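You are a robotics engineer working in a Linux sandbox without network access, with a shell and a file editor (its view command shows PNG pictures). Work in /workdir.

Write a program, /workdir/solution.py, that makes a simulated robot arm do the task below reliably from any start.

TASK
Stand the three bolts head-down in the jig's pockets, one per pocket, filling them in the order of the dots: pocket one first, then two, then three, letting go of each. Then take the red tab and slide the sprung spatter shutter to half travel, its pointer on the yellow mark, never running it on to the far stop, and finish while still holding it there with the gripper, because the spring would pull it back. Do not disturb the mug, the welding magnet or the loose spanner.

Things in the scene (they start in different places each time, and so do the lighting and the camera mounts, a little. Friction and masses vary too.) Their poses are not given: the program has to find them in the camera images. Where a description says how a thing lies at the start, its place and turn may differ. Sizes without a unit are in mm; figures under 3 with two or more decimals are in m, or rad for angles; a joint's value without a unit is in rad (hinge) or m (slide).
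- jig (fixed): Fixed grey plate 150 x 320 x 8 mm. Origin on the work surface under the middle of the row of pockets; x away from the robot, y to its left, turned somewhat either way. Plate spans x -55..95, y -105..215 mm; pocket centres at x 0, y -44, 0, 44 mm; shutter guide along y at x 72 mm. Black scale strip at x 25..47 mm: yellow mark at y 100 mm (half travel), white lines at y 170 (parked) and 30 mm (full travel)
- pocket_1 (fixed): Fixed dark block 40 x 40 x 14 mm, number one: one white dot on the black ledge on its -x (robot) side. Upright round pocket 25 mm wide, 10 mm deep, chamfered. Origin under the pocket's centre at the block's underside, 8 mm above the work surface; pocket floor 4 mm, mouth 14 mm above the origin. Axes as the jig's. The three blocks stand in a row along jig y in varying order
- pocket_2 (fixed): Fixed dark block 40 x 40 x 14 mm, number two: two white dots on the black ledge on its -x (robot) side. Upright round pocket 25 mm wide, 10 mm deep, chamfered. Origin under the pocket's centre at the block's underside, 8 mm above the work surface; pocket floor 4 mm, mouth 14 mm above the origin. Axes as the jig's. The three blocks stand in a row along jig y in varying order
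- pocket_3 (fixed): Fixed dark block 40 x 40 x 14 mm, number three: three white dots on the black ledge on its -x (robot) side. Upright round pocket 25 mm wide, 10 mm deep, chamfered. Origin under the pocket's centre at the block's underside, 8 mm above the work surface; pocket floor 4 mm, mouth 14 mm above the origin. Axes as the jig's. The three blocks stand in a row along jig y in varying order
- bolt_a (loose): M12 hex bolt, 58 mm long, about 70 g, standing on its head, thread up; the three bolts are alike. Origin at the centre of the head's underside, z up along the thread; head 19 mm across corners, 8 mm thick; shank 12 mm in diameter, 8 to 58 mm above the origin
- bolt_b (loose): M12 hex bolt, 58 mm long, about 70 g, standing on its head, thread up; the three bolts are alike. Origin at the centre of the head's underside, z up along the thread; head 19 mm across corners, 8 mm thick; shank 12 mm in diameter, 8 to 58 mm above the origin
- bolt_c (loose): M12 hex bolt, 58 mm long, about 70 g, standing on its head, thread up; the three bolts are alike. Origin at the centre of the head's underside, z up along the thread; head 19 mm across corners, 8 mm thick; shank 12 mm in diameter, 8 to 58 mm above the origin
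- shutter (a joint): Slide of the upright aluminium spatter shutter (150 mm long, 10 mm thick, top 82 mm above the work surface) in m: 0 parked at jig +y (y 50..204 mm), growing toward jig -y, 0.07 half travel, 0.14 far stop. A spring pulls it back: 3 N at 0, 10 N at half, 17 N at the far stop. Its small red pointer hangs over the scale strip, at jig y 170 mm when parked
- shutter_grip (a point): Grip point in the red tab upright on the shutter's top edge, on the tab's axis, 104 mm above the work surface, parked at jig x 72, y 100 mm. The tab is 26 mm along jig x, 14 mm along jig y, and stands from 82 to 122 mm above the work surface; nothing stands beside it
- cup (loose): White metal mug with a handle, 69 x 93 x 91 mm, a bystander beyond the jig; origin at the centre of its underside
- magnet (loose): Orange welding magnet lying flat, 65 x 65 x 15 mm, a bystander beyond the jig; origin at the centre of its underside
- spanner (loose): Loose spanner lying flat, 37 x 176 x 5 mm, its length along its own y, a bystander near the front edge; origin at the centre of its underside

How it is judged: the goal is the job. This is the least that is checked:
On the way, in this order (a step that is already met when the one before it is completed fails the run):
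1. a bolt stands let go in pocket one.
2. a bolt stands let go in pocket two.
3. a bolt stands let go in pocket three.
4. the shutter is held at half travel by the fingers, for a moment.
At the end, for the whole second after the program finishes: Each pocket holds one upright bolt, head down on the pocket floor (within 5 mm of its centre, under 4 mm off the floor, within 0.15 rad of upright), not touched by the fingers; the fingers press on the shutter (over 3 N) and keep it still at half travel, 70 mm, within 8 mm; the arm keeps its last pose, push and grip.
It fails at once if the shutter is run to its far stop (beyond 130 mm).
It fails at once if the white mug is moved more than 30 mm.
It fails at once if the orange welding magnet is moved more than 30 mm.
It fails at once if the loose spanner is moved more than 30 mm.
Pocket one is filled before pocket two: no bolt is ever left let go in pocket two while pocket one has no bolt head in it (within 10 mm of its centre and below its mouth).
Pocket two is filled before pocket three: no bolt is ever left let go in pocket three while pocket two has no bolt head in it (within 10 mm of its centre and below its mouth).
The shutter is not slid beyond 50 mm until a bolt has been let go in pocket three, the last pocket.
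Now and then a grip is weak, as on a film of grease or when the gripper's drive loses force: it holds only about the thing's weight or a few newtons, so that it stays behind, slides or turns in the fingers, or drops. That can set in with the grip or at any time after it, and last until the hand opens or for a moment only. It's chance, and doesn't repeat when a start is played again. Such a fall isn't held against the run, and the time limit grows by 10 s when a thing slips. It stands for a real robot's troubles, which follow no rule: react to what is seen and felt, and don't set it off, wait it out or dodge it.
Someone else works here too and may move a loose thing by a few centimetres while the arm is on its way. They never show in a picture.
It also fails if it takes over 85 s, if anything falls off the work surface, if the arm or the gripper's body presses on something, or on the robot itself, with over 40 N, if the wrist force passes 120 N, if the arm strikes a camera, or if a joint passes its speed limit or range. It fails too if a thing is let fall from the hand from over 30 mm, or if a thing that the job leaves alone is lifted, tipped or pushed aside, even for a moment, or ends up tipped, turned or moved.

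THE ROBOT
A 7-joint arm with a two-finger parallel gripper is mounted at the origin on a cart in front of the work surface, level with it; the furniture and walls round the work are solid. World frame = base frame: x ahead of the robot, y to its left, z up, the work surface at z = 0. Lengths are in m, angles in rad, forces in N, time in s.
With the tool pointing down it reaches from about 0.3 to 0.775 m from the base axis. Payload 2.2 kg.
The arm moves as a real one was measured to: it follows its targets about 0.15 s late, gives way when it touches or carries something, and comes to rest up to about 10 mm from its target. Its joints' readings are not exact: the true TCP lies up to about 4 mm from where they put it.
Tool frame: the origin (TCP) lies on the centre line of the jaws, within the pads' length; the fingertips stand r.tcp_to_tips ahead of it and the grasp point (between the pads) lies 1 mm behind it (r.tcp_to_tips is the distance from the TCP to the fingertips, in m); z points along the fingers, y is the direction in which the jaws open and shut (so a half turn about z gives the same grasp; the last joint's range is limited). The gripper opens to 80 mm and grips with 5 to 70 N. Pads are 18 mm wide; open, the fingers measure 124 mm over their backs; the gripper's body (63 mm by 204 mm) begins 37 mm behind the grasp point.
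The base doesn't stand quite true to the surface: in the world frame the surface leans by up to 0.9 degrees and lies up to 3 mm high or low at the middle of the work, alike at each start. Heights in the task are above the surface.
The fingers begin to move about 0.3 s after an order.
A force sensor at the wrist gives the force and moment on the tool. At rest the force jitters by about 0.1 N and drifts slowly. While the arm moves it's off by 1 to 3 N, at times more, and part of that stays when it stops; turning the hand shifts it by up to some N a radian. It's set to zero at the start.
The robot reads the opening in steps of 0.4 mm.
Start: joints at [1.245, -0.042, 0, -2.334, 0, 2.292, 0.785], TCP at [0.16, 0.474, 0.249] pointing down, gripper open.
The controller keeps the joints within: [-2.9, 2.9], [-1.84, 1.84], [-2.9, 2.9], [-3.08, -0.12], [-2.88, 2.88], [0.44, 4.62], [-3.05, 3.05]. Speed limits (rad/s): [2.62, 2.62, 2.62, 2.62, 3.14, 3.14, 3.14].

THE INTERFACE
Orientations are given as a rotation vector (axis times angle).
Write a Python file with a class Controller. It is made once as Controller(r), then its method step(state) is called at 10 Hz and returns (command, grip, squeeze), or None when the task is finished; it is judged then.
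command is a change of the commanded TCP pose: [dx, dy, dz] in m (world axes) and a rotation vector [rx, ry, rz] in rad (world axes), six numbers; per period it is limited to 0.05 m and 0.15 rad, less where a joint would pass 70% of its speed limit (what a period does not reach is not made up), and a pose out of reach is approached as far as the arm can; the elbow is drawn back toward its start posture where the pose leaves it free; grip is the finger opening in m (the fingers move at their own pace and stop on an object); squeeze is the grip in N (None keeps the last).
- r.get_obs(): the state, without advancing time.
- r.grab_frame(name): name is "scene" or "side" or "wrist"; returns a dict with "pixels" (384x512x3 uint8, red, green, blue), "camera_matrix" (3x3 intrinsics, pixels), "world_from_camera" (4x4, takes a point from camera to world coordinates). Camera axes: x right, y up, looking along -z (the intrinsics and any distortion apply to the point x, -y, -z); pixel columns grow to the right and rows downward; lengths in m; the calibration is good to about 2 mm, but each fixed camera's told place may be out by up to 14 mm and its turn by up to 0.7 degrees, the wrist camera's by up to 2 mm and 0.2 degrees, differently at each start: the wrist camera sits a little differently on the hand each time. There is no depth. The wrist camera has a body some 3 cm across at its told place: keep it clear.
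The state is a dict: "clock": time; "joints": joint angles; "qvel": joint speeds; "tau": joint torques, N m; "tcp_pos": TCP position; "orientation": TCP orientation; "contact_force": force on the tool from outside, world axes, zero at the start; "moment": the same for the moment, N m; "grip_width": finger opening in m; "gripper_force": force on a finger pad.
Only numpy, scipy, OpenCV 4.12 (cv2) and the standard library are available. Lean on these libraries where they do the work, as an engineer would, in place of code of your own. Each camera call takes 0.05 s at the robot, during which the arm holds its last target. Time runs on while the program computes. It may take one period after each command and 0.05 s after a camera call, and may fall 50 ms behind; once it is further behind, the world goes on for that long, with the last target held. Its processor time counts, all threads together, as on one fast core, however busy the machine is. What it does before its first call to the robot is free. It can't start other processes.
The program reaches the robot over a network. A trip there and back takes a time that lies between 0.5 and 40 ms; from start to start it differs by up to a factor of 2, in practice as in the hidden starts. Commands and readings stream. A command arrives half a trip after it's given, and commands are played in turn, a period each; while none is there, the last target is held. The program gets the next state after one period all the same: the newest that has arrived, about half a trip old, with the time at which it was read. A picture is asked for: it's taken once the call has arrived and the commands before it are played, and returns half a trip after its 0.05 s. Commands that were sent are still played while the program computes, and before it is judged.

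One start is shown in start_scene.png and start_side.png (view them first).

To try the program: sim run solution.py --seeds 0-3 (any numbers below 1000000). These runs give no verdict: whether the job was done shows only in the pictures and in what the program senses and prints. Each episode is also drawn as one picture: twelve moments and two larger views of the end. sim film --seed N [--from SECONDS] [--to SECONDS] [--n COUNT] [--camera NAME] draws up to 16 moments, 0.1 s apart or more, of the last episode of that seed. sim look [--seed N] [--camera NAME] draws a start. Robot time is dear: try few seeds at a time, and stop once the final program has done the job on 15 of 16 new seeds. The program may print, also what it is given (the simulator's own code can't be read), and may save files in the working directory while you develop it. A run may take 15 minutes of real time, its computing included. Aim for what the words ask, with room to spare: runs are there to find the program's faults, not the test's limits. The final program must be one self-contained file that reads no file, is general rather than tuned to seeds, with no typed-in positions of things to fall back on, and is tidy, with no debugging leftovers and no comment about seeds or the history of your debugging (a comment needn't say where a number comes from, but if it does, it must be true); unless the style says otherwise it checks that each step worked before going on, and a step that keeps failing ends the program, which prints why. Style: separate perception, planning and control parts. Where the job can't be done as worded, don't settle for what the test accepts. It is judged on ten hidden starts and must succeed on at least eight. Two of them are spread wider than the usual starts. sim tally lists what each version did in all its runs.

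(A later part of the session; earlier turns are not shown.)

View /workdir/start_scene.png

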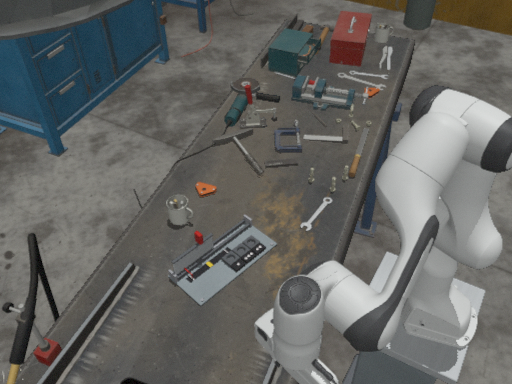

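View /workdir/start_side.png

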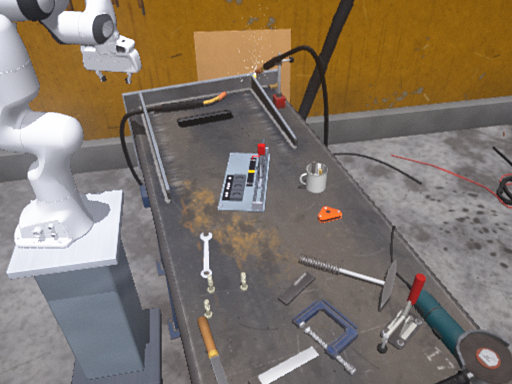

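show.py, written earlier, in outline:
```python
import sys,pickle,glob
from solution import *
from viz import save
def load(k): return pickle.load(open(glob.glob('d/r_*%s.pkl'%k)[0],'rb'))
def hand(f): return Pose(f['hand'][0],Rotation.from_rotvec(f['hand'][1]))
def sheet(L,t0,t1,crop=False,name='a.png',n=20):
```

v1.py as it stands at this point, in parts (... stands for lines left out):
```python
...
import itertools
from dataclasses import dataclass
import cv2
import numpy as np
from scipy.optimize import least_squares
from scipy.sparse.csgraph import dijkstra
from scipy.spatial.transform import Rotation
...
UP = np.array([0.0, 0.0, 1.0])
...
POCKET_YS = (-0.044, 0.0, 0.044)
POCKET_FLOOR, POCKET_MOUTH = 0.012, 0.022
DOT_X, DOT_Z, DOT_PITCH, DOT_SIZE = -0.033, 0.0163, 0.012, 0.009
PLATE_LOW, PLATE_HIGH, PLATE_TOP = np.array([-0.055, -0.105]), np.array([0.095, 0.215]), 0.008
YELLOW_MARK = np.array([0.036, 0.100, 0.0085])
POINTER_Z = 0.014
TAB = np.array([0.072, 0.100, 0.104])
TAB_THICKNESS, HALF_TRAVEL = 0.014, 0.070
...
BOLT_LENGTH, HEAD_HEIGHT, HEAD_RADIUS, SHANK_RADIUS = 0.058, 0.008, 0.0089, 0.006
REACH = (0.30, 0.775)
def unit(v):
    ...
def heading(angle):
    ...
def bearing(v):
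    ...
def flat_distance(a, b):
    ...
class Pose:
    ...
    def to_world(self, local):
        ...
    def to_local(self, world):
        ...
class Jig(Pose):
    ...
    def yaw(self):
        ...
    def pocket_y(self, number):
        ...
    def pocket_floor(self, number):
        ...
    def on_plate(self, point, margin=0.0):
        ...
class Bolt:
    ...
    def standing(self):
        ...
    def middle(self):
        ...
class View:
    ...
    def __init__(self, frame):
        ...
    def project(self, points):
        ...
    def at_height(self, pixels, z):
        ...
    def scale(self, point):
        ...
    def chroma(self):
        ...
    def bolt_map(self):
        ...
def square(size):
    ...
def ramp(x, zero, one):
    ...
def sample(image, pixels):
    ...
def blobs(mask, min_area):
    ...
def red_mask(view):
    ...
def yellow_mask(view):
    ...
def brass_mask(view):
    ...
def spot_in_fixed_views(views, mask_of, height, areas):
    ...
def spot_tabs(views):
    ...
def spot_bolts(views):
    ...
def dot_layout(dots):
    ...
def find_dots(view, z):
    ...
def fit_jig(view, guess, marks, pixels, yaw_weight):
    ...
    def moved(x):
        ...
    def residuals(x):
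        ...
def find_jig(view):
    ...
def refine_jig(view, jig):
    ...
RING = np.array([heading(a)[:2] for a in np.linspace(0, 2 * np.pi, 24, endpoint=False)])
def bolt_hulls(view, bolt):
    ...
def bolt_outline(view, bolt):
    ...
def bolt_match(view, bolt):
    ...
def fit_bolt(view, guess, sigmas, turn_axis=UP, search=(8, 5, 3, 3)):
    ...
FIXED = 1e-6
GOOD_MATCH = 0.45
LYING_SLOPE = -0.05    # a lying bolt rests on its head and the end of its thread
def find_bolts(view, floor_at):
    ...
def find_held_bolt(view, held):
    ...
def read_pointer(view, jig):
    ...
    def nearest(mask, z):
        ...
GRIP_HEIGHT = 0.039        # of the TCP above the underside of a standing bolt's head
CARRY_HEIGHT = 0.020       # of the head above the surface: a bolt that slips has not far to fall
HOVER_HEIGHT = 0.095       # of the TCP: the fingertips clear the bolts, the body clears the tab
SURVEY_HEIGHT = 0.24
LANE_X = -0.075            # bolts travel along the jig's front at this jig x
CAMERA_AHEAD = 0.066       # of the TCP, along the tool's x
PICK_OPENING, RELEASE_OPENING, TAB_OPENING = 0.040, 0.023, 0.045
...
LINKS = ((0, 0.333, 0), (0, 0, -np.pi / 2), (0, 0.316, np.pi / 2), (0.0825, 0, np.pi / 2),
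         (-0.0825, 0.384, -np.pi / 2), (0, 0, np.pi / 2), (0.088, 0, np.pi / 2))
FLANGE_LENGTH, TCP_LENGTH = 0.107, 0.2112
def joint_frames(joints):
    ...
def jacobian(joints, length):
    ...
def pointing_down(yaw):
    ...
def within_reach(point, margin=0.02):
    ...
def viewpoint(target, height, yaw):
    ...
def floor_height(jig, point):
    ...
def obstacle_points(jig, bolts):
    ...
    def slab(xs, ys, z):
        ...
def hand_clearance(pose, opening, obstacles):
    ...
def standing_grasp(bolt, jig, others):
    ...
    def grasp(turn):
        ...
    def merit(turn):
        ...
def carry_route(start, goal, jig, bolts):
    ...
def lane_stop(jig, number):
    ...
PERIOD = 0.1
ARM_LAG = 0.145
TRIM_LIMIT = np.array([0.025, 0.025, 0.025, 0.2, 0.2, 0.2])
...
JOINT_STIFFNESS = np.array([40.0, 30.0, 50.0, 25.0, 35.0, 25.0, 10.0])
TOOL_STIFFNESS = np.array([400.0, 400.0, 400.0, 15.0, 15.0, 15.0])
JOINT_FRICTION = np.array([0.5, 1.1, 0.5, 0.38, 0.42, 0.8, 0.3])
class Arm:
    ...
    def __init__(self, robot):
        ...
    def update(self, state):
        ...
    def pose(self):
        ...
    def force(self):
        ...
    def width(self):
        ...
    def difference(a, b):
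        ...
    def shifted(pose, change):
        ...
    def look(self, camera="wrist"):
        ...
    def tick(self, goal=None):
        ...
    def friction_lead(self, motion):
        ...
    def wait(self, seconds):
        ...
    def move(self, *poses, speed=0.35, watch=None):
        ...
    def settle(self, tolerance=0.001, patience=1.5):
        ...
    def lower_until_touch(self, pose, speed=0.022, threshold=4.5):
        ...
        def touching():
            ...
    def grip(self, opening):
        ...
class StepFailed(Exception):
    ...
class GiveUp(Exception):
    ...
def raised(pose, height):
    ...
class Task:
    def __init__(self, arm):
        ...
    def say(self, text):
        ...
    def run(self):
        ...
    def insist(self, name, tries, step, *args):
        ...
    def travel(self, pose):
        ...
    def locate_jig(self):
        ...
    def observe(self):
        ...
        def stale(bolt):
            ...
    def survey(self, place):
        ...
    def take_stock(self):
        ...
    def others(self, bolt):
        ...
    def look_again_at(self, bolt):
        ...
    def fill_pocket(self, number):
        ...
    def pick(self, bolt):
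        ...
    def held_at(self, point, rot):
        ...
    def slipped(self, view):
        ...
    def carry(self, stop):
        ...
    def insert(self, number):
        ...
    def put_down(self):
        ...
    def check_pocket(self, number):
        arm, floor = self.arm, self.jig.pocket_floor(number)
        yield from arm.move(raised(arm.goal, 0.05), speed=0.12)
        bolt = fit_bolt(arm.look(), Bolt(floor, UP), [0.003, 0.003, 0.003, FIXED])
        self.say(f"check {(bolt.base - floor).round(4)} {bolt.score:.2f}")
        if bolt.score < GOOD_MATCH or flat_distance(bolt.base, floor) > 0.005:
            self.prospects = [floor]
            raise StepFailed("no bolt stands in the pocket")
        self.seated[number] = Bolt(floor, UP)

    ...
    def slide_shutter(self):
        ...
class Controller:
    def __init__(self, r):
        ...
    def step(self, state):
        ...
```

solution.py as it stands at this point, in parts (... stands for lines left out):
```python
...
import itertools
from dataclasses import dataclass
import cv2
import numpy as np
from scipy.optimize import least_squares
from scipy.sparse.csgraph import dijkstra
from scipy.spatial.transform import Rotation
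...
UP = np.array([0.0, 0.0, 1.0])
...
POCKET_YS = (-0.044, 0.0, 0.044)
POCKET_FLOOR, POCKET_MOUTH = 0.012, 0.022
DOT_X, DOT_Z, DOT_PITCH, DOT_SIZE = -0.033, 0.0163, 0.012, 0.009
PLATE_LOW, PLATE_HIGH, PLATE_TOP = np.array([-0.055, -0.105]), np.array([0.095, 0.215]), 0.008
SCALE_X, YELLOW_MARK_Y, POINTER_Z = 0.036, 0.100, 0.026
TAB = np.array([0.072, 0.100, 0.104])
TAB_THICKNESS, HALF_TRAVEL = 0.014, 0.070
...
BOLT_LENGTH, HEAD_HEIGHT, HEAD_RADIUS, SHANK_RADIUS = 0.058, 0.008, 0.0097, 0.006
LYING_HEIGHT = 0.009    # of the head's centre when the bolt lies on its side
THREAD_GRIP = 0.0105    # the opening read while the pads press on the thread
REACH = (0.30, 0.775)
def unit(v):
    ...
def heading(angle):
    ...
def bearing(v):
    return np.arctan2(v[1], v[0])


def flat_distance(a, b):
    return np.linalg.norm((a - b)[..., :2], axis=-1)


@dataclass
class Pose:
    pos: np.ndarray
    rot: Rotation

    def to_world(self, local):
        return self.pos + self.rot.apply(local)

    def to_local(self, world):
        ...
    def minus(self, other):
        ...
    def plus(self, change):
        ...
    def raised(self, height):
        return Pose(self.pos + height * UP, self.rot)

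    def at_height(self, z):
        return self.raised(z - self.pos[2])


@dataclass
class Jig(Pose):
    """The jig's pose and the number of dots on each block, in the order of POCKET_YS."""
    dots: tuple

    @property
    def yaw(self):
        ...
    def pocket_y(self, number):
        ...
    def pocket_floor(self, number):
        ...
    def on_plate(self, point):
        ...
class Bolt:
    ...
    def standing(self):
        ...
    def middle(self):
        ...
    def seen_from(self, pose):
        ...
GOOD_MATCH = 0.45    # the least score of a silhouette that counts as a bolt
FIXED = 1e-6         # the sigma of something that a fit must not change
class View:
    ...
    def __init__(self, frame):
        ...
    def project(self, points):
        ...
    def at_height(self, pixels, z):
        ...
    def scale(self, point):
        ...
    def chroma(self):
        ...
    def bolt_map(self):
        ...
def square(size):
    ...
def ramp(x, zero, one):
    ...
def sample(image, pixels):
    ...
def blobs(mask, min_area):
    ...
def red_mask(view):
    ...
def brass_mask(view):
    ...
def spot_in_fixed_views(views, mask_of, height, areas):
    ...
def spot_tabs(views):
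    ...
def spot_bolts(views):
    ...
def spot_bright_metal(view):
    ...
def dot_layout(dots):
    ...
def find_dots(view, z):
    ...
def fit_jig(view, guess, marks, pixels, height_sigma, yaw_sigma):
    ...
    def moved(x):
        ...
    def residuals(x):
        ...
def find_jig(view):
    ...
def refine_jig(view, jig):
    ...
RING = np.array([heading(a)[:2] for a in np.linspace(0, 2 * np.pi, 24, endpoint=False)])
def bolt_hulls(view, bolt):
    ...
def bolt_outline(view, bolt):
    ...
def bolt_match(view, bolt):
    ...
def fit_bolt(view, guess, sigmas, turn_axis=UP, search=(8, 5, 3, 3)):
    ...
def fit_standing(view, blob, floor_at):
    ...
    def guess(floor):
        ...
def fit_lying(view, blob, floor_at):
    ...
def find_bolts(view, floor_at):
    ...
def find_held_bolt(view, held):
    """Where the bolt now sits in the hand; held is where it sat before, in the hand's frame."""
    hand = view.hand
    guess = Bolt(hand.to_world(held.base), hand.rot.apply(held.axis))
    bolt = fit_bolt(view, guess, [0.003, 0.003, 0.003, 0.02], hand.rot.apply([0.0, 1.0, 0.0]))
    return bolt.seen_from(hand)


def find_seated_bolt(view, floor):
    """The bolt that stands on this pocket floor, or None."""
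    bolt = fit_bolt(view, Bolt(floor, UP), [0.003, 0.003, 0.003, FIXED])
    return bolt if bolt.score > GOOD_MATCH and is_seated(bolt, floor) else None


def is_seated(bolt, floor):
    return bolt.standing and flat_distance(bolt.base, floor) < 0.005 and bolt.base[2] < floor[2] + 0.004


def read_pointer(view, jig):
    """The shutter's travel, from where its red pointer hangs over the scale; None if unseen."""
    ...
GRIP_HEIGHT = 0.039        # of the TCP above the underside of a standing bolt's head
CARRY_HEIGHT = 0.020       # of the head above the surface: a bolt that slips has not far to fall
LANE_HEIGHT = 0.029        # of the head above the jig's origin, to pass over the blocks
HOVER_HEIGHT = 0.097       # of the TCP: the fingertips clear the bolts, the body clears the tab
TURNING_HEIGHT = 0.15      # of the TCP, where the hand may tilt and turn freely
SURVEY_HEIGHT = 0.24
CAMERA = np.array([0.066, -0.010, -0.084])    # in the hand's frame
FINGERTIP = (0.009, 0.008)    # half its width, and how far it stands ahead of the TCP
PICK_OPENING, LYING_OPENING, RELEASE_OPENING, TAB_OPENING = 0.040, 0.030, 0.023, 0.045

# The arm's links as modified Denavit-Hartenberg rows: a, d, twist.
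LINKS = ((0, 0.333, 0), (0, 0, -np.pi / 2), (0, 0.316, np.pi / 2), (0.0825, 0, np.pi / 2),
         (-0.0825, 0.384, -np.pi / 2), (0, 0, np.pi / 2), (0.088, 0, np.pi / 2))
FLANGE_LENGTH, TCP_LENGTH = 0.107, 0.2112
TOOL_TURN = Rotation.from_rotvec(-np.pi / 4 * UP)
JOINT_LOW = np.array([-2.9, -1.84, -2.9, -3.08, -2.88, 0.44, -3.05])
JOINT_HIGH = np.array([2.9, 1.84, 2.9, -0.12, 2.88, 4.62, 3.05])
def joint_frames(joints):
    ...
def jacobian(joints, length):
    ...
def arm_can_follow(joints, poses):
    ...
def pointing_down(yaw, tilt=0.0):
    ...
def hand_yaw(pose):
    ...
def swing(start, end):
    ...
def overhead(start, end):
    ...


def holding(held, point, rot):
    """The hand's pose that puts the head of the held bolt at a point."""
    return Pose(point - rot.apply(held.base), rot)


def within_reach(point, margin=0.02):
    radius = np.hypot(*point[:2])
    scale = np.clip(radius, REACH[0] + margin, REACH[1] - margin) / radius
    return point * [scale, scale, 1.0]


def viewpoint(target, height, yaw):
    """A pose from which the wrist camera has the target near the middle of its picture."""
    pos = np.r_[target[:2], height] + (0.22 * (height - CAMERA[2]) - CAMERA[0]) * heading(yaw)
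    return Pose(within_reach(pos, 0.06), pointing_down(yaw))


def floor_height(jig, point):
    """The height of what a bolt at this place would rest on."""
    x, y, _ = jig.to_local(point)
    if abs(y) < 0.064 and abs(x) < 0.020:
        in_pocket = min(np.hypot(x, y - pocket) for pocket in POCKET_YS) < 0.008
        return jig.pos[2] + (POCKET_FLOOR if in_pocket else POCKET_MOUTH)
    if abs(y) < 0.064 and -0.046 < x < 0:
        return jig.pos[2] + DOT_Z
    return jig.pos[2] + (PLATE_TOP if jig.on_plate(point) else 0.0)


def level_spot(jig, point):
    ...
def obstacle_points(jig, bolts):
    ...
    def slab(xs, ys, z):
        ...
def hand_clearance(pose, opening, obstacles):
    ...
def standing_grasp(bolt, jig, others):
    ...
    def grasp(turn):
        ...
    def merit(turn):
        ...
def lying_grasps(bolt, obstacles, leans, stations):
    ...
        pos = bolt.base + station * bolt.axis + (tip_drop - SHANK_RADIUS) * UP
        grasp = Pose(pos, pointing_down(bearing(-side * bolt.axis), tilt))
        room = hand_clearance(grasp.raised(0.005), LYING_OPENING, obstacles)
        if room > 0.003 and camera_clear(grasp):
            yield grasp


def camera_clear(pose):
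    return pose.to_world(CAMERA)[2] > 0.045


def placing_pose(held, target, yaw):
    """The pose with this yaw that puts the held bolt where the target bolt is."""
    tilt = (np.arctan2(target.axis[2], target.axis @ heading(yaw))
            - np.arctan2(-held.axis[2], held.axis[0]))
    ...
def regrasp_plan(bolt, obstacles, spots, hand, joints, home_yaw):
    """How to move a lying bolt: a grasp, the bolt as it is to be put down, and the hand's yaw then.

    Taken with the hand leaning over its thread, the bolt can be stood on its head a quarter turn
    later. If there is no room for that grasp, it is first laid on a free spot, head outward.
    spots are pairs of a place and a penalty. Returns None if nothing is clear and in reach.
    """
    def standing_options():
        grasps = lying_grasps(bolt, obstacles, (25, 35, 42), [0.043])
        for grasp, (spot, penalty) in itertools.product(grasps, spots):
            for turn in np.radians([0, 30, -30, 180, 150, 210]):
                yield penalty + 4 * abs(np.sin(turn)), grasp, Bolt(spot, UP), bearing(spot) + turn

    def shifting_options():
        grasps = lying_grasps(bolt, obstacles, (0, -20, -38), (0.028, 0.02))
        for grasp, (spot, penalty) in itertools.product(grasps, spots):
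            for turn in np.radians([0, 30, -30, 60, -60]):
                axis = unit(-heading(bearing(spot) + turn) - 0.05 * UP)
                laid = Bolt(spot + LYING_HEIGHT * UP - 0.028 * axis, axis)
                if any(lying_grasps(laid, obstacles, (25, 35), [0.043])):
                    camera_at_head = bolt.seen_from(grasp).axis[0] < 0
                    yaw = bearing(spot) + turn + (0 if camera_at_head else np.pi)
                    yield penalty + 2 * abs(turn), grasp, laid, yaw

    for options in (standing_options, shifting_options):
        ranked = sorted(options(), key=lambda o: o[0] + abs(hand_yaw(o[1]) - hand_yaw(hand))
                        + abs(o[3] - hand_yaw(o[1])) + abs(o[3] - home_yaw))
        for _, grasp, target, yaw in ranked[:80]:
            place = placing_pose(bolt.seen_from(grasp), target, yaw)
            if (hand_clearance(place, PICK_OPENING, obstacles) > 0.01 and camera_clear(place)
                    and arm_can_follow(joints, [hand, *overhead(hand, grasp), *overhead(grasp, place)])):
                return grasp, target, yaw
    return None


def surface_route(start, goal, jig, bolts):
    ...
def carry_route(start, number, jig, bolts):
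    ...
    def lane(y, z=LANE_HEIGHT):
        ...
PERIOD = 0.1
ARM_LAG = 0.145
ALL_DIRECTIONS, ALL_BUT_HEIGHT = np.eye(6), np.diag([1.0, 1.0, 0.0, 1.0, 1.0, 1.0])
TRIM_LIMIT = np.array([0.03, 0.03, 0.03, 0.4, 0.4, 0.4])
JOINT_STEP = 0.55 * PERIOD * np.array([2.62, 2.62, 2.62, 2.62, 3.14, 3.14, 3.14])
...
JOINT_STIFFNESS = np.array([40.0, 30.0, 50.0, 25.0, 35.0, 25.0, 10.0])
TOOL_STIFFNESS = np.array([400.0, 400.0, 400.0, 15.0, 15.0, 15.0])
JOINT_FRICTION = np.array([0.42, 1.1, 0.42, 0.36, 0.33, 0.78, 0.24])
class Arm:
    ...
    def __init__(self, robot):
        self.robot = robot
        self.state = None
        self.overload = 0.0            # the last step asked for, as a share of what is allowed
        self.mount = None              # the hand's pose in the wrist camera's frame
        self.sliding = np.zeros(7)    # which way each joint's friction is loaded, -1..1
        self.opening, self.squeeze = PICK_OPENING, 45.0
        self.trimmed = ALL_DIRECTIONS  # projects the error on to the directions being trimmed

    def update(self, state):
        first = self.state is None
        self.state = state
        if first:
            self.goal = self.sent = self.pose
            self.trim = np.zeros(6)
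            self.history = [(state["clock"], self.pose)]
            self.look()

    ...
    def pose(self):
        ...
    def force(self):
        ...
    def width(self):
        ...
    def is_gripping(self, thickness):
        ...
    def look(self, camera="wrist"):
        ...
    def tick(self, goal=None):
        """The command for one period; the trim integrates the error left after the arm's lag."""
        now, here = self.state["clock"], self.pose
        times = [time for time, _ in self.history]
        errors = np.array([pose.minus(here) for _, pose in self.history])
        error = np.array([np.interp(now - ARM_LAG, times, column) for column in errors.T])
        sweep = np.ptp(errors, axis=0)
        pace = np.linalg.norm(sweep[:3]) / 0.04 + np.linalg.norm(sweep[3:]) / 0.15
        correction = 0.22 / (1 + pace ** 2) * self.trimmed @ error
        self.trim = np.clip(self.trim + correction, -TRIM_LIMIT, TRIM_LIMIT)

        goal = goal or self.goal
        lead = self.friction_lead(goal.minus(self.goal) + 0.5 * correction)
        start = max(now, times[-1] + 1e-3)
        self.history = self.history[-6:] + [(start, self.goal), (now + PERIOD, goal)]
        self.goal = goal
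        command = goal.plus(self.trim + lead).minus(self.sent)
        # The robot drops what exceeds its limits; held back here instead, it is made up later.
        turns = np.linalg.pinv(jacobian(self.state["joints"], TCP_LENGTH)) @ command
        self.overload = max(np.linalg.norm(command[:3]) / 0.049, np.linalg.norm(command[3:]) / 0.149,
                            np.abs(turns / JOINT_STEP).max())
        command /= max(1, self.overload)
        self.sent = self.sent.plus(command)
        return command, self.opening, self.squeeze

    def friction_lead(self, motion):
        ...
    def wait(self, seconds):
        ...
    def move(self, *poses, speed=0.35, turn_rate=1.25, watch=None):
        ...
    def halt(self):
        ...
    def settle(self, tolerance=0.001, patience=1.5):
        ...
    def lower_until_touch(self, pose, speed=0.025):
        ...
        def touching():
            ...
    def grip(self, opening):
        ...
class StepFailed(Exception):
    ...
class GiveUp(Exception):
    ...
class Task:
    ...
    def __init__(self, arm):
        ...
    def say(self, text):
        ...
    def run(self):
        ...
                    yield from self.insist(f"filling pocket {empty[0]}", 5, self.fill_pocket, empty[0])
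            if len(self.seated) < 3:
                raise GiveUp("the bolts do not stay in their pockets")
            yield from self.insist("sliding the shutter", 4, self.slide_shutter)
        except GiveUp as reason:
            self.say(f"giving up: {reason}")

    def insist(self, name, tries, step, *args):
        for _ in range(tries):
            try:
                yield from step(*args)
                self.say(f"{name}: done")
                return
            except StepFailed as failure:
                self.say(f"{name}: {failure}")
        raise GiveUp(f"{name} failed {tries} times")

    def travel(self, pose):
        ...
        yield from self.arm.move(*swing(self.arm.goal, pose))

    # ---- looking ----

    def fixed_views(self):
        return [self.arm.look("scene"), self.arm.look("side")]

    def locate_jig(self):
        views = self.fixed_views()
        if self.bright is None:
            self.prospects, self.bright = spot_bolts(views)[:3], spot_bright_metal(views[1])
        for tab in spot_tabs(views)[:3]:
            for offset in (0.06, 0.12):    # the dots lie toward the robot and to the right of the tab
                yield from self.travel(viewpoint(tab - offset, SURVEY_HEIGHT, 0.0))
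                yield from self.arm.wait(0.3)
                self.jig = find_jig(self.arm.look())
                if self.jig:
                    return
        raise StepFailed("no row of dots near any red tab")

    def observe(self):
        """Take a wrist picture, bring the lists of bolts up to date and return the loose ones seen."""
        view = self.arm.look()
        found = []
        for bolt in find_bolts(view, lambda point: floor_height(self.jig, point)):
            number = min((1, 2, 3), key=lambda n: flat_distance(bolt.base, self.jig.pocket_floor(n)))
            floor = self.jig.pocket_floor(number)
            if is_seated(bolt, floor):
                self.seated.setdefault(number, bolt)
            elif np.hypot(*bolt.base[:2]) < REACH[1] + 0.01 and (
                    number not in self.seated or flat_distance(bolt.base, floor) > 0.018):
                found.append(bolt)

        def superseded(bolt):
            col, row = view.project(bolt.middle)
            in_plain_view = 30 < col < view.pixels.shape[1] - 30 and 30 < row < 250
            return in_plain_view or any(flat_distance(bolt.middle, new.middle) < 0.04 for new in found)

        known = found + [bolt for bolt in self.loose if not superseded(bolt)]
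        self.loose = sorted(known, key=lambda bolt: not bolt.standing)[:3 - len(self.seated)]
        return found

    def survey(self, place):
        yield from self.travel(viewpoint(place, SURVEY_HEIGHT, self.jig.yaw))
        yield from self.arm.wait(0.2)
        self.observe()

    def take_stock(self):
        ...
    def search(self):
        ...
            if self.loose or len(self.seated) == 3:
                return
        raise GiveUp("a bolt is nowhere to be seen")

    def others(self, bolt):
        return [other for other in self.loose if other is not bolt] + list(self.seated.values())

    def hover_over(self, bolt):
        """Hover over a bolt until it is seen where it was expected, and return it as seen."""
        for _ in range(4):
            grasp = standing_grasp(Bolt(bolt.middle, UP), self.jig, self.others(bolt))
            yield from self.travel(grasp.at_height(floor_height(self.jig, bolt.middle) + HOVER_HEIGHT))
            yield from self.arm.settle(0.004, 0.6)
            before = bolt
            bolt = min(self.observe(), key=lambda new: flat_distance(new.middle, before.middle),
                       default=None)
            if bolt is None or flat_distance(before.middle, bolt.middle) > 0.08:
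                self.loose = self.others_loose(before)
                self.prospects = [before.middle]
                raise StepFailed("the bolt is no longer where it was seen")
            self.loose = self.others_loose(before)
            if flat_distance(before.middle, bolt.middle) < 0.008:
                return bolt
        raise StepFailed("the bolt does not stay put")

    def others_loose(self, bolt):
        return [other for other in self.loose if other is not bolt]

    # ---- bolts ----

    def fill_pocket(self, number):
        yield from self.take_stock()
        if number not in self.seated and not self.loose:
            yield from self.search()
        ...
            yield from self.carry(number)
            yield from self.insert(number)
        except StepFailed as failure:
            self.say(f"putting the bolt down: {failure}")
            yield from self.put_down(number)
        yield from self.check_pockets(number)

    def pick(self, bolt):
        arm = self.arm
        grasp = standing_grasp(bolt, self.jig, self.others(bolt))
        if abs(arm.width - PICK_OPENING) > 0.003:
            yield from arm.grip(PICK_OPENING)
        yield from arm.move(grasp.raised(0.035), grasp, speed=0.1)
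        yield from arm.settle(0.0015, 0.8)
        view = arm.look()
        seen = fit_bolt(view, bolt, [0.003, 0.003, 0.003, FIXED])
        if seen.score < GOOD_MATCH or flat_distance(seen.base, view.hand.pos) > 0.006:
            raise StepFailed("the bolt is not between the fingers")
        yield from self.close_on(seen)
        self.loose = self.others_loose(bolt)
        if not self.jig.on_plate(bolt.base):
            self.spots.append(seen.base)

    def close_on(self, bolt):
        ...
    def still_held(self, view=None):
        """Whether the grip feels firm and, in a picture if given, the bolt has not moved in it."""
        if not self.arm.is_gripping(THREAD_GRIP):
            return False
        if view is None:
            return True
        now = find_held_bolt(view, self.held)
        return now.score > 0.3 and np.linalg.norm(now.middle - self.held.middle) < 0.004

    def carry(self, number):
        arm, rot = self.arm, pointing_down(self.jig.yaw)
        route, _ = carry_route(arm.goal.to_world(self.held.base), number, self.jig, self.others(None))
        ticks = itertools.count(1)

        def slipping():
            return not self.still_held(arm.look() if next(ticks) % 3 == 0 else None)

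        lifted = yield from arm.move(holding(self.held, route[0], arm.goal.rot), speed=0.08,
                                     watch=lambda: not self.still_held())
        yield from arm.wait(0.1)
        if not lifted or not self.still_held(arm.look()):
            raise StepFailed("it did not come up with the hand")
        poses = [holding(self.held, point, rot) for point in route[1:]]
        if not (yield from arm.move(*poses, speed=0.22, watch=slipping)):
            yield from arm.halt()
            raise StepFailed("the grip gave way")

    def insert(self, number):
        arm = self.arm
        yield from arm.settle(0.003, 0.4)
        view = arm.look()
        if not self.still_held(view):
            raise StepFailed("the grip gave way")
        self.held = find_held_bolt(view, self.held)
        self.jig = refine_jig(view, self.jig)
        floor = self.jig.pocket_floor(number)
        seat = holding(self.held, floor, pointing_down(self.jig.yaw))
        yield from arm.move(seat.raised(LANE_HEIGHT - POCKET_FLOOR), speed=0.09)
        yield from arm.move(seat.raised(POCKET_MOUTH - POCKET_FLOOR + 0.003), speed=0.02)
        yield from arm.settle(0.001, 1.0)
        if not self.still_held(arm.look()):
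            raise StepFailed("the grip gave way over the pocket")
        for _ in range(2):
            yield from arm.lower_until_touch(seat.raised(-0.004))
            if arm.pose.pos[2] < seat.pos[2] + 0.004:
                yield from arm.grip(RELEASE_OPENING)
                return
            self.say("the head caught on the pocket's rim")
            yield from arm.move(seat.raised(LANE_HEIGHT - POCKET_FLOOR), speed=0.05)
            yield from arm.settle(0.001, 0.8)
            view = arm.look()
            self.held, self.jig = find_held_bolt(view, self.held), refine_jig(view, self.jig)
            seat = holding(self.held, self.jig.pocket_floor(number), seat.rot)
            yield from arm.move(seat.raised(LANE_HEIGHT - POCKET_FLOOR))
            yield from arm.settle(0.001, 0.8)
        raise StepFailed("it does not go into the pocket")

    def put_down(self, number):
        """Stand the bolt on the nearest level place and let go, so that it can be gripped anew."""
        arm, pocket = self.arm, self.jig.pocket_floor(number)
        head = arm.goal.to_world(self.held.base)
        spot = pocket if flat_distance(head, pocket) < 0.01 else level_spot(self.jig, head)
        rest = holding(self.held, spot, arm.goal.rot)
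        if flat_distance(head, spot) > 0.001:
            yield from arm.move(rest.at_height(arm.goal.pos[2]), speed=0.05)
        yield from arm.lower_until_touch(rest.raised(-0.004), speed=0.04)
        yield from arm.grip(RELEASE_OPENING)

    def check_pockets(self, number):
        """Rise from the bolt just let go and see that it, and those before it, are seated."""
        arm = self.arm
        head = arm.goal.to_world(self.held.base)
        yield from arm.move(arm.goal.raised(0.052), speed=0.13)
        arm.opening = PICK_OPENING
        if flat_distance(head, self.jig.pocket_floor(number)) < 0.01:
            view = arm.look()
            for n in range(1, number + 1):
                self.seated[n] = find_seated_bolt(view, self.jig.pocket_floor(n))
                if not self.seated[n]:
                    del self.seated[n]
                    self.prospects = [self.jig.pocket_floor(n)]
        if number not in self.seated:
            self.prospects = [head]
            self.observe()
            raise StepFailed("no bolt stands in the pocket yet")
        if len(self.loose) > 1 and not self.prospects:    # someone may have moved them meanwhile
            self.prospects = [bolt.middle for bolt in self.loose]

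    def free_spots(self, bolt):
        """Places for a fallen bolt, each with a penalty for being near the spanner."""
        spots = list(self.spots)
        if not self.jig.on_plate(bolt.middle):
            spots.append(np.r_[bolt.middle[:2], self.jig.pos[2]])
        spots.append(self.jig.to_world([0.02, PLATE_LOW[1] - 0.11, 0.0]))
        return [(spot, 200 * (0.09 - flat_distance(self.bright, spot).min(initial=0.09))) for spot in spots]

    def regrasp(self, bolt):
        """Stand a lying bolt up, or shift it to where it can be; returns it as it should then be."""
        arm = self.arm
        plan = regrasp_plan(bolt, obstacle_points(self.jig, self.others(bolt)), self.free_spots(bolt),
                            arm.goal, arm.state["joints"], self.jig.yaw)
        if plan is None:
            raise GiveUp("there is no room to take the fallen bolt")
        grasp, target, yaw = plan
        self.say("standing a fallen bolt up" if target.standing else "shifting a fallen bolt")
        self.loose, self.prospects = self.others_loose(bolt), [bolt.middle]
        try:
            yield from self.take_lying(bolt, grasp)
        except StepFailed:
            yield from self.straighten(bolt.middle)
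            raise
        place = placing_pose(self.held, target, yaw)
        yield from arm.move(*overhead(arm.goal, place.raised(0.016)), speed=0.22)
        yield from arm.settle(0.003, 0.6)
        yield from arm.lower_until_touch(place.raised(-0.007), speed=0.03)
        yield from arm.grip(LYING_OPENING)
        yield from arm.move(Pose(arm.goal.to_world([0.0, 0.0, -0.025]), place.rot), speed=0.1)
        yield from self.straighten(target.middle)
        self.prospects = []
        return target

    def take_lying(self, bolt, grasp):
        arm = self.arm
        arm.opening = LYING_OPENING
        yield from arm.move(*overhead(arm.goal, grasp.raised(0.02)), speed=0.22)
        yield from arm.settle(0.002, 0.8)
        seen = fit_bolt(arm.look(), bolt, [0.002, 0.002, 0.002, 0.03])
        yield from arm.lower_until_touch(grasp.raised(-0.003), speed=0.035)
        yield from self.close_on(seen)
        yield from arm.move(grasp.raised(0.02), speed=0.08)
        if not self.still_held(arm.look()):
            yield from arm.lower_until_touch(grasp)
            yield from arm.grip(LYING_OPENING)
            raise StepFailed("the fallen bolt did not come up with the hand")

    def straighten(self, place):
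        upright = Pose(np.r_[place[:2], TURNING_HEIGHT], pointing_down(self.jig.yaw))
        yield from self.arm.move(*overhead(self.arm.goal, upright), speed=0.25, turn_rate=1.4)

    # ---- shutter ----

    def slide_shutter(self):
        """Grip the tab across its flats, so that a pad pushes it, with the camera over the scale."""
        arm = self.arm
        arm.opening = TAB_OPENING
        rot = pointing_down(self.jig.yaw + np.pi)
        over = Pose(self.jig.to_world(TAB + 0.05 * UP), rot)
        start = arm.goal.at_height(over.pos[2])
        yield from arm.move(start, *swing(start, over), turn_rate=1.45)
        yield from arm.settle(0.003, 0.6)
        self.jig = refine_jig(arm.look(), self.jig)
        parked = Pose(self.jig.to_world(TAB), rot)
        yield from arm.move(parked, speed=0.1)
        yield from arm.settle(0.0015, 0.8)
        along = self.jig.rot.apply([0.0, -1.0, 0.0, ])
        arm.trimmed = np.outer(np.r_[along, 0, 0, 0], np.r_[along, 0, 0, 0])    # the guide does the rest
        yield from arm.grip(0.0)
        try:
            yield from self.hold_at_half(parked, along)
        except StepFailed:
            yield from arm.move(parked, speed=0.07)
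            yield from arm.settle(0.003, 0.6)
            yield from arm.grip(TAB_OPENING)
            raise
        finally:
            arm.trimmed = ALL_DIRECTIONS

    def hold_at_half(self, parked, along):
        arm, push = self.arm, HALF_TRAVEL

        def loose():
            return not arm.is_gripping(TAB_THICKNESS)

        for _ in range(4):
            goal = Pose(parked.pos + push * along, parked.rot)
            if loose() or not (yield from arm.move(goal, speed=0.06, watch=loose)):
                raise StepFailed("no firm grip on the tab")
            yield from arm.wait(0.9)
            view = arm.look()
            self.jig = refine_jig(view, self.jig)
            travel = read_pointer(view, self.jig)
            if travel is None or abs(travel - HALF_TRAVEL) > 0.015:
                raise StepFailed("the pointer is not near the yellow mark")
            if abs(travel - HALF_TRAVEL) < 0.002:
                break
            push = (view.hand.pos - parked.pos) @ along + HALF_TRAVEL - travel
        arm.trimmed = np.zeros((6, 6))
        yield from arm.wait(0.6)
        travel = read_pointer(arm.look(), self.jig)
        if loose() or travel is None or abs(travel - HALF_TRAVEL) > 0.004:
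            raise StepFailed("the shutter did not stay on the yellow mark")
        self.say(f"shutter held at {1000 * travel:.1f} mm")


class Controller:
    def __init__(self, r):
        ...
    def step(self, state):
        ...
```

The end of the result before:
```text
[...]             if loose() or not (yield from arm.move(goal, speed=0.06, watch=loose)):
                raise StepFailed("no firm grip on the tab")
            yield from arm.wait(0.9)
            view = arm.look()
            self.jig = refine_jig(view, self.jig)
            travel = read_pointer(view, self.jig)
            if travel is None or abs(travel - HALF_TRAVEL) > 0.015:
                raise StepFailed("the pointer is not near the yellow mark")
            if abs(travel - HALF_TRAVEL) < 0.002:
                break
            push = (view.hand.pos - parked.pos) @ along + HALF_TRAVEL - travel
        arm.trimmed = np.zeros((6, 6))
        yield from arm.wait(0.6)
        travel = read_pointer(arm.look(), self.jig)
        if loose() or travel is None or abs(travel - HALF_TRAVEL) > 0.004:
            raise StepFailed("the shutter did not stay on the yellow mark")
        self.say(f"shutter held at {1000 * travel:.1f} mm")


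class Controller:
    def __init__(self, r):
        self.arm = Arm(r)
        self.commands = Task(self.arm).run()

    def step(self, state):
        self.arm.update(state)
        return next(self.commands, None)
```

```bash
cd /workdir; python3 - <<'E'
from show import *
for fn in sorted(glob.glob('d/r_*'))[4:]:
    L=pickle.load(open(fn,'rb'));V=[View(f) for f in L['fr']];j=find_jig(V[3]);
    H=[h for h in L['held'] if h[2][2]<-.9];r=[]
    for t,m in L['say']:
        if m.startswith('filling') and m.endswith('done'):
            n=int(m[15]);i=min(range(len(V)),key=lambda i:abs(L['fr'][i]['st']['clock']-t));j=refine_jig(V[i],j)
            for k in range(1,n+1):
                b=fit_bolt(V[i],Bolt(j.pocket_floor(k),UP),[.003,.003,.003,FIXED]);r.append('%.2f %s'%(b.score,(b.base-j.pocket_floor(k))*1000))
    d=[np.linalg.norm(a[1]+.029*a[2]-b[1]-.029*b[2]) for a,b in zip(H,H[1:]) if b[0]-a[0]==1]
    print(fn[-8:],'held min %.2f jump %.1f'%(min(h[3] for h in H),max(d)*1000),*r)
E
```

```text
0887.pkl held min 0.71 jump 2.9 0.94 [-0.2  0.1 -0.6] 0.89 [-1.2 -0.1 -2.3] 0.88 [-0.4  0.  -1.7] 0.90 [-1.1  0.2 -2.1] 0.91 [-1.8  1.6 -4.2] 0.93 [-0.7  0.3 -2. ]
2330.pkl held min 0.81 jump 0.7 0.96 [-0.6  0.4 -0.6] 0.93 [-1.8  1.8 -4. ] 0.95 [-0.2 -0.2 -1.5] 0.88 [-0.5  0.1 -1.6] 0.94 [-1.2 -0.3 -3.6] 0.95 [ 0.   0.2 -2.8]
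5193.pkl held min 0.83 jump 0.8 0.94 [-0.3 -0.2 -3. ] 0.93 [-1.5 -1.  -4.5] 0.95 [-0.6 -0.4 -1.7] 0.86 [-2.5 -2.8 -5.5] 0.94 [-1.3 -0.7 -3.2] 0.93 [-0.4 -0.2 -2.5]
1713.pkl held min 0.84 jump 0.6 0.94 [-0.7 -0.5 -2.6] 0.94 [-1.3  0.1 -3.4] 0.94 [-0.8  0.3 -3. ] 0.94 [-1.4 -1.3 -3.8] 0.85 [-2.4 -2.4 -5.3] 0.94 [-0.5 -0.  -1.2]
6162.pkl held min 0.82 jump 0.6 0.93 [-0.   0.8 -1.5] 0.94 [-0.3  1.1 -2.5] 0.93 [-0.4  0.5 -4. ]
8487.pkl held min 0.66 jump 3.3 0.66 [ 0.2  0.5 -0.6] 0.59 [-1.  -0.3 -0.6] 0.85 [ 0.1  0.7 -0.2]
7194.pkl held min 0.72 jump 1.5 0.94 [-0.  -0.2 -3. ] 0.93 [-0.8  0.4 -3.9] 0.92 [-0.2 -0.3 -2.5] 0.94 [-0.9 -1.7 -4.7] 0.85 [-1.6 -4.  -6. ] 0.93 [-0.4 -0.2 -3.4]
1569.pkl held min 0.83 jump 1.3 0.92 [-0.4 -0.4 -5.2] 0.91 [-0.2  1.  -4.9] 0.95 [-0.6  0.2 -2.8] 0.90 [-1.7  3.1 -6.7] 0.93 [-0.8  0.5 -2.6] 0.94 [-0.8 -0.1 -3.1]
6251.pkl held min 0.89 jump 1.0
8133.pkl held min 0.69 jump 0.8 0.94 [-0.1  0.7 -2.6] 0.94 [-0.2  1.3 -3.2] 0.93 [-0.1  0.5 -2.7] 0.91 [-1.  -0.  -3.8] 0.82 [-2.6 -2.2 -5.9] 0.94 [ 0.   0.5 -1.5]
1117.pkl held min 0.89 jump 0.8 0.95 [-0.1 -0.1 -2.7] 0.92 [-1.1  2.5 -5.2] 0.94 [ 0.  -0.1 -2.6] 0.95 [-0.9  0.8 -4.2] 0.93 [-2.  -0.8 -5.2] 0.94 [-0.5  0.1 -2.8]
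7841.pkl held min 0.74 jump 4.2 0.94 [-0.3  0.3 -1.6] 0.92 [-0.5  0.5 -2.3] 0.92 [-0.1  0.2 -2.1] 0.91 [-1.7  2.6 -5.1] 0.92 [-0.7  0.8 -3.3] 0.93 [-0.5  0.2 -2.9]
```

```bash
cd /workdir; python3 - <<'E'
s=open('solution.py').read()
def rep(a,b):
    global s
    assert s.count(a)==1,(s.count(a),a)
    s=s.replace(a,b)
def between(a,b,new):
    global s
    i=s.index(a); j=s.index(b,i) if b else len(s); s=s[:i]+new+s[j:]
s=s.replace("@dataclass\n","@dataclass(eq=False)\n")
rep("0.0097","0.0095")
between("def find_seated_bolt","def is_seated",'''def fit_near(view, bolt):
    """Refit an upright bolt that is within a few millimetres of where it is expected."""
    return fit_bolt(view, bolt, [0.003, 0.003, 0.003, FIXED])


''')
rep('''    return bolt.standing and flat_distance(bolt.base, floor) < 0.005 and bolt.base[2] < floor[2] + 0.004''','''    return (bolt.standing and bolt.score > GOOD_MATCH
            and flat_distance(bolt.base, floor) < 0.005 and bolt.base[2] < floor[2] + 0.004)''')
rep("seen = fit_bolt(view, bolt, [0.003, 0.003, 0.003, FIXED])","seen = fit_near(view, bolt)")
rep("now.middle - self.held.middle) < 0.004","now.middle - self.held.middle) < 0.0045")
between("def within_reach","def floor_height",'''def viewpoint(target, yaw):
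    """A pose in reach from which the wrist camera has the target near the middle of its picture."""
    pos = target[:2] + 0.005 * heading(yaw)[:2]    # the camera is ahead of the TCP but looks back
    radius = np.linalg.norm(pos)
    pos = pos * np.clip(radius, REACH[0] + 0.06, REACH[1] - 0.06) / radius
    return Pose(np.r_[pos, SURVEY_HEIGHT], pointing_down(yaw))


''')
rep('''    pos = target[:2] + 0.005 * heading(yaw)[:2]    # the camera is ahead of the TCP but looks back
    radius = np.linalg.norm(pos)
    pos = pos * np''','''    radius = np.linalg.norm(target[:2])
    pos = target[:2] * np''')
rep("viewpoint(tab - offset, SURVEY_HEIGHT, 0.0)","viewpoint(tab - offset, 0.0)")
rep("viewpoint(place, SURVEY_HEIGHT, self.jig.yaw)","viewpoint(place, self.jig.yaw)")
rep('''            for offset in (0.06, 0.12):    # the dots lie toward the robot and to the right of the tab
''','''            for offset in (0.06, 0.12, 0.02):    # the dots lie nearer than the tab, to its right
''')
between("        self.overload = 0.0 ","    def update",'''        self.goal = None               # where the TCP should be
        self.sent = None               # where the commands so far have put the robot's target
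        self.history = []              # recent goals, with their times
        self.trim = np.zeros(6)
        self.trimmed = ALL_DIRECTIONS  # projects the error on to the directions being trimmed
        self.sliding = np.zeros(7)     # which way each joint's friction is loaded, -1..1
        self.overload = 0.0            # the last step asked for, as a share of what is allowed
        self.mount = None              # the hand's pose in the wrist camera's frame
        self.opening, self.squeeze = PICK_OPENING, 45.0

''')
rep("            self.trim = np.zeros(6)\n            self.history","            self.history")
rep('''            if bolt is None or flat_distance(before.middle, bolt.middle) > 0.08:
                self.loose = self.others_loose(before)
                self.prospects = [before.middle]
                raise StepFailed("the bolt is no longer where it was seen")
            self.loose = self.others_loose(before)
''','''            self.forget(before)
            if bolt is None or flat_distance(before.middle, bolt.middle) > 0.08:
                self.prospects = [before.middle]
                raise StepFailed("the bolt is no longer where it was seen")
''')
rep('''    def others_loose(self, bolt):
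        return [other for other in self.loose if other is not bolt]

''','')
rep('''    def hover_over''','''    def forget(self, bolt):
        self.loose = [other for other in self.loose if other is not bolt]

    def hover_over''')
rep("        self.loose = self.others_loose(bolt)\n","        self.forget(bolt)\n")
rep("        self.loose, self.prospects = self.others_loose(bolt), [bolt.middle]\n","        self.forget(bolt)\n        self.prospects = [bolt.middle]\n")
between("    def insert","    def put_down",'''    def insert(self, number):
        """Aim from the dots and the bolt in one picture, lower it to the floor and let go."""
        arm = self.arm
        yield from arm.settle(0.003, 0.4)
        for _ in range(2):
            view = arm.look()
            if not self.still_held(view):
                raise StepFailed("the grip gave way")
            self.held, self.jig = find_held_bolt(view, self.held), refine_jig(view, self.jig)
            seat = holding(self.held, self.jig.pocket_floor(number), pointing_down(self.jig.yaw))
            above = seat.raised(LANE_HEIGHT - POCKET_FLOOR)
            yield from arm.move(above, speed=0.09)
            yield from arm.move(seat.raised(POCKET_MOUTH - POCKET_FLOOR + 0.003), speed=0.02)
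            yield from arm.settle(0.001, 1.0)
            if not self.still_held(arm.look()):
                raise StepFailed("the grip gave way over the pocket")
            yield from arm.lower_until_touch(seat.raised(-0.004))
            if arm.pose.pos[2] < seat.pos[2] + 0.004:
                yield from arm.grip(RELEASE_OPENING)
                return
            self.say("the head caught on the pocket's rim")
            ledge = Pose(above.pos + self.jig.rot.apply([DOT_X, 0.0, 0.0]), above.rot)
            yield from arm.move(above, ledge, speed=0.05)
            yield from arm.settle(0.002, 0.6)
        raise StepFailed("it does not go into the pocket")

''')
between("    def check_pockets","    def free_spots",'''    def check_pockets(self, number):
        """Rise from the bolt just let go; see that it is seated and that the others still are."""
        arm, floor = self.arm, self.jig.pocket_floor(number)
        head = arm.goal.to_world(self.held.base)
        yield from arm.move(arm.goal.raised(0.052), speed=0.13)
        arm.opening = PICK_OPENING
        if flat_distance(head, floor) < 0.01:
            view = arm.look()
            self.prospects = [bolt.middle for bolt in self.seated.values()
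                              if fit_near(view, bolt).score < 0.15]
            self.seated = {n: bolt for n, bolt in self.seated.items()
                           if fit_near(view, bolt).score >= 0.15}
            if is_seated(fit_near(view, Bolt(floor, UP)), floor):
                self.seated[number] = Bolt(floor, UP)
        if number not in self.seated:
            self.prospects = [head]
            self.observe()
            raise StepFailed("no bolt stands in the pocket yet")
        if len(self.loose) > 1 and not self.prospects:    # someone may have moved them meanwhile
            self.prospects = [bolt.middle for bolt in self.loose]

''')
rep('''            self.prospects = [bolt.middle for bolt in self.seated.values()
                              if fit_near(view, bolt).score < 0.15]
            self.seated = {n: bolt for n, bolt in self.seated.items()
                           if fit_near(view, bolt).score >= 0.15}
''','''            gone = [n for n, bolt in self.seated.items() if fit_near(view, bolt).score < 0.15]
            self.prospects = [self.seated.pop(n).middle for n in gone]
''')
rep("self.seated.setdefault(number, bolt)","self.seated[number] = Bolt(floor, UP)")
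rep("[0.0, -1.0, 0.0, ]","[0.0, -1.0, 0.0]")
rep('''        arm.trimmed = np.outer(np.r_[along, 0, 0, 0], np.r_[along, 0, 0, 0])    # the guide does the rest
''','''        # Trimming across the guide would only build up force against it.
        arm.trimmed = np.outer(np.r_[along, 0, 0, 0], np.r_[along, 0, 0, 0])
''')
rep('''        arm, push = self.arm, HALF_TRAVEL
''','''        """Push the gripped tab until the pointer rests on the yellow mark."""
        arm, push = self.arm, HALF_TRAVEL
''')
rep('''    def pick(self, bolt):
''','''    def pick(self, bolt):
        """From hovering, come down round a standing bolt and grip its thread."""
''')
rep('''    def carry(self, number):
''','''    def carry(self, number):
        """Bring the held bolt before a pocket, watching the grip all the way."""
''')
rep('''    def take_lying(self, bolt, grasp):
''','''    def take_lying(self, bolt, grasp):
        """Feel down to the surface beside a lying bolt, grip it and see that it lifts."""
''')
rep('''    def straighten(self, place):
''','''    def straighten(self, place):
        """Rise and point straight down again over a place."""
''')
rep('''    def insist(self, name, tries, step, *args):
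''','''    def insist(self, name, tries, step, *args):
        """Run a step until it works, or give up."""
''')
rep('''    def locate_jig(self):
''','''    def locate_jig(self):
        """Spot the red tab with the fixed cameras, then read the dots with the wrist camera."""
''')
rep('''    for options in (standing_options, shifting_options):
        ranked = sorted(options(), key=lambda o: o[0] + abs(hand_yaw(o[1]) - hand_yaw(hand))
                        + abs(o[3] - hand_yaw(o[1])) + abs(o[3] - home_yaw))
        for _, grasp, target, yaw in ranked[:80]:''','''    def cost(option):
        penalty, grasp, _, yaw = option
        return penalty + np.abs(np.diff([hand_yaw(hand), hand_yaw(grasp), yaw, home_yaw])).sum()

    for options in (standing_options, shifting_options):
        for _, grasp, target, yaw in sorted(options(), key=cost)[:80]:''')
rep('''def camera_clear(pose):
''','''def camera_clear(pose):
    """Whether the wrist camera stays well above the surface."""
''')
rep("FINGERTIP = (0.009, 0.008)    # half its width, and how far it stands ahead of the TCP","FINGERTIP = (0.009, 0.008)                    # half its width, and its lead on the TCP")
open('solution.py','w').write(s)
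E
awk 'length>105{print FILENAME": "FNR": "length}' solution.py; python3 -m pyflakes solution.py 2>&1 | head -3
mk(){ (cat solution.py hook.txt; echo "PLAN=$2"; cat inj.txt) > $1; }
mk ib.py '[("table",.05)]'
sim run ib.py --seeds 11-14
```

```text
solution.py: 427: 107
solution.py: 1215: 108
seed 11: ran (83.43 s, 0.06 s of it while the program computed)
  peaks (forces smoothed over 0.04 s; joint_speed as a share of its limit): {'wrist_N': 10.9, 'joint_speed': 0.62}
  printed:
      2.6 s  finding the jig: done
    INJECT 8.9 ('table', 0.05)
      9.6 s  putting the bolt down: the grip gave way
     12.6 s  filling pocket 1: no bolt stands in the pocket yet
     13.1 s  shifting a fallen bolt
     25.7 s  standing a fallen bolt up
     48.1 s  filling pocket 1: done
     61.1 s  filling pocket 2: done
     73.8 s  filling pocket 3: done
     82.1 s  shutter held at 69.9 mm
     82.1 s  sliding the shutter: done
    d/r_1799223004476688277.pkl
seed 12: ran (89.23 s, 0.25 s of it while the program computed)
  peaks (forces smoothed over 0.04 s; joint_speed as a share of its limit): {'wrist_N': 11.95, 'joint_speed': 0.61}
  printed:
      2.2 s  finding the jig: done
    INJECT 8.6 ('table', 0.05)
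      9.3 s  putting the bolt down: the grip gave way
     12.2 s  filling pocket 1: no bolt stands in the pocket yet
     12.7 s  shifting a fallen bolt
     24.3 s  standing a fallen bolt up
     48.1 s  filling pocket 1: done
     61.5 s  filling pocket 2: done
     66.4 s  putting the bolt down: it did not come up with the hand
     68.5 s  filling pocket 3: no bolt stands in the pocket yet
     79.7 s  filling pocket 3: done
    d/r_1799222993391621948.pkl
     87.9 s  shutter held at 71.4 mm
     87.9 s  sliding the shutter: done
    d/r_1799222993391621948.pkl
seed 13: ran (74.73 s, 0.23 s of it while the program computed)
  peaks (forces smoothed over 0.04 s; joint_speed as a share of its limit): {'wrist_N': 10.34, 'joint_speed': 0.59}; upsets: ['bolt_a was moved 32 mm at 3.6 s']
  printed:
      2.3 s  finding the jig: done
    INJECT 8.7 ('table', 0.05)
      9.4 s  putting the bolt down: the grip gave way
     12.3 s  filling pocket 1: no bolt stands in the pocket yet
     13.0 s  standing a fallen bolt up
     39.0 s  filling pocket 1: done
     52.2 s  filling pocket 2: done
     64.6 s  filling pocket 3: done
     73.4 s  shutter held at 69.5 mm
     73.4 s  sliding the shutter: done
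    d/r_1799222986416134259.pkl
seed 14: ran (56.71 s, 0.24 s of it while the program computed)
  peaks (forces smoothed over 0.04 s; joint_speed as a share of its limit): {'wrist_N': 6.37, 'joint_speed': 0.54}
  printed:
      2.1 s  finding the jig: done
    INJECT 8.6 ('table', 0.05)
      9.3 s  putting the bolt down: the grip gave way
     12.1 s  filling pocket 1: no bolt stands in the pocket yet
     12.7 s  shifting a fallen bolt
     25.8 s  standing a fallen bolt up
     45.4 s  filling pocket 1: the bolt is not between the fingers
     48.7 s  filling pocket 1: the bolt is not between the fingers
     52.0 s  filling pocket 1: the bolt is not between the fingers
     55.4 s  filling pocket 1: the bolt is not between the fingers
     55.4 s  giving up: filling pocket 1 failed 5 times
    d/r_1799222961852886170.pkl
seed 11 drawn, picture: /workdir/pics/film_28_11.png
seed 12 drawn, picture: /workdir/pics/film_28_12.png
seed 13 drawn, picture: /workdir/pics/film_28_13.png
seed 14 drawn, picture: /workdir/pics/film_28_14.png
4 run
```

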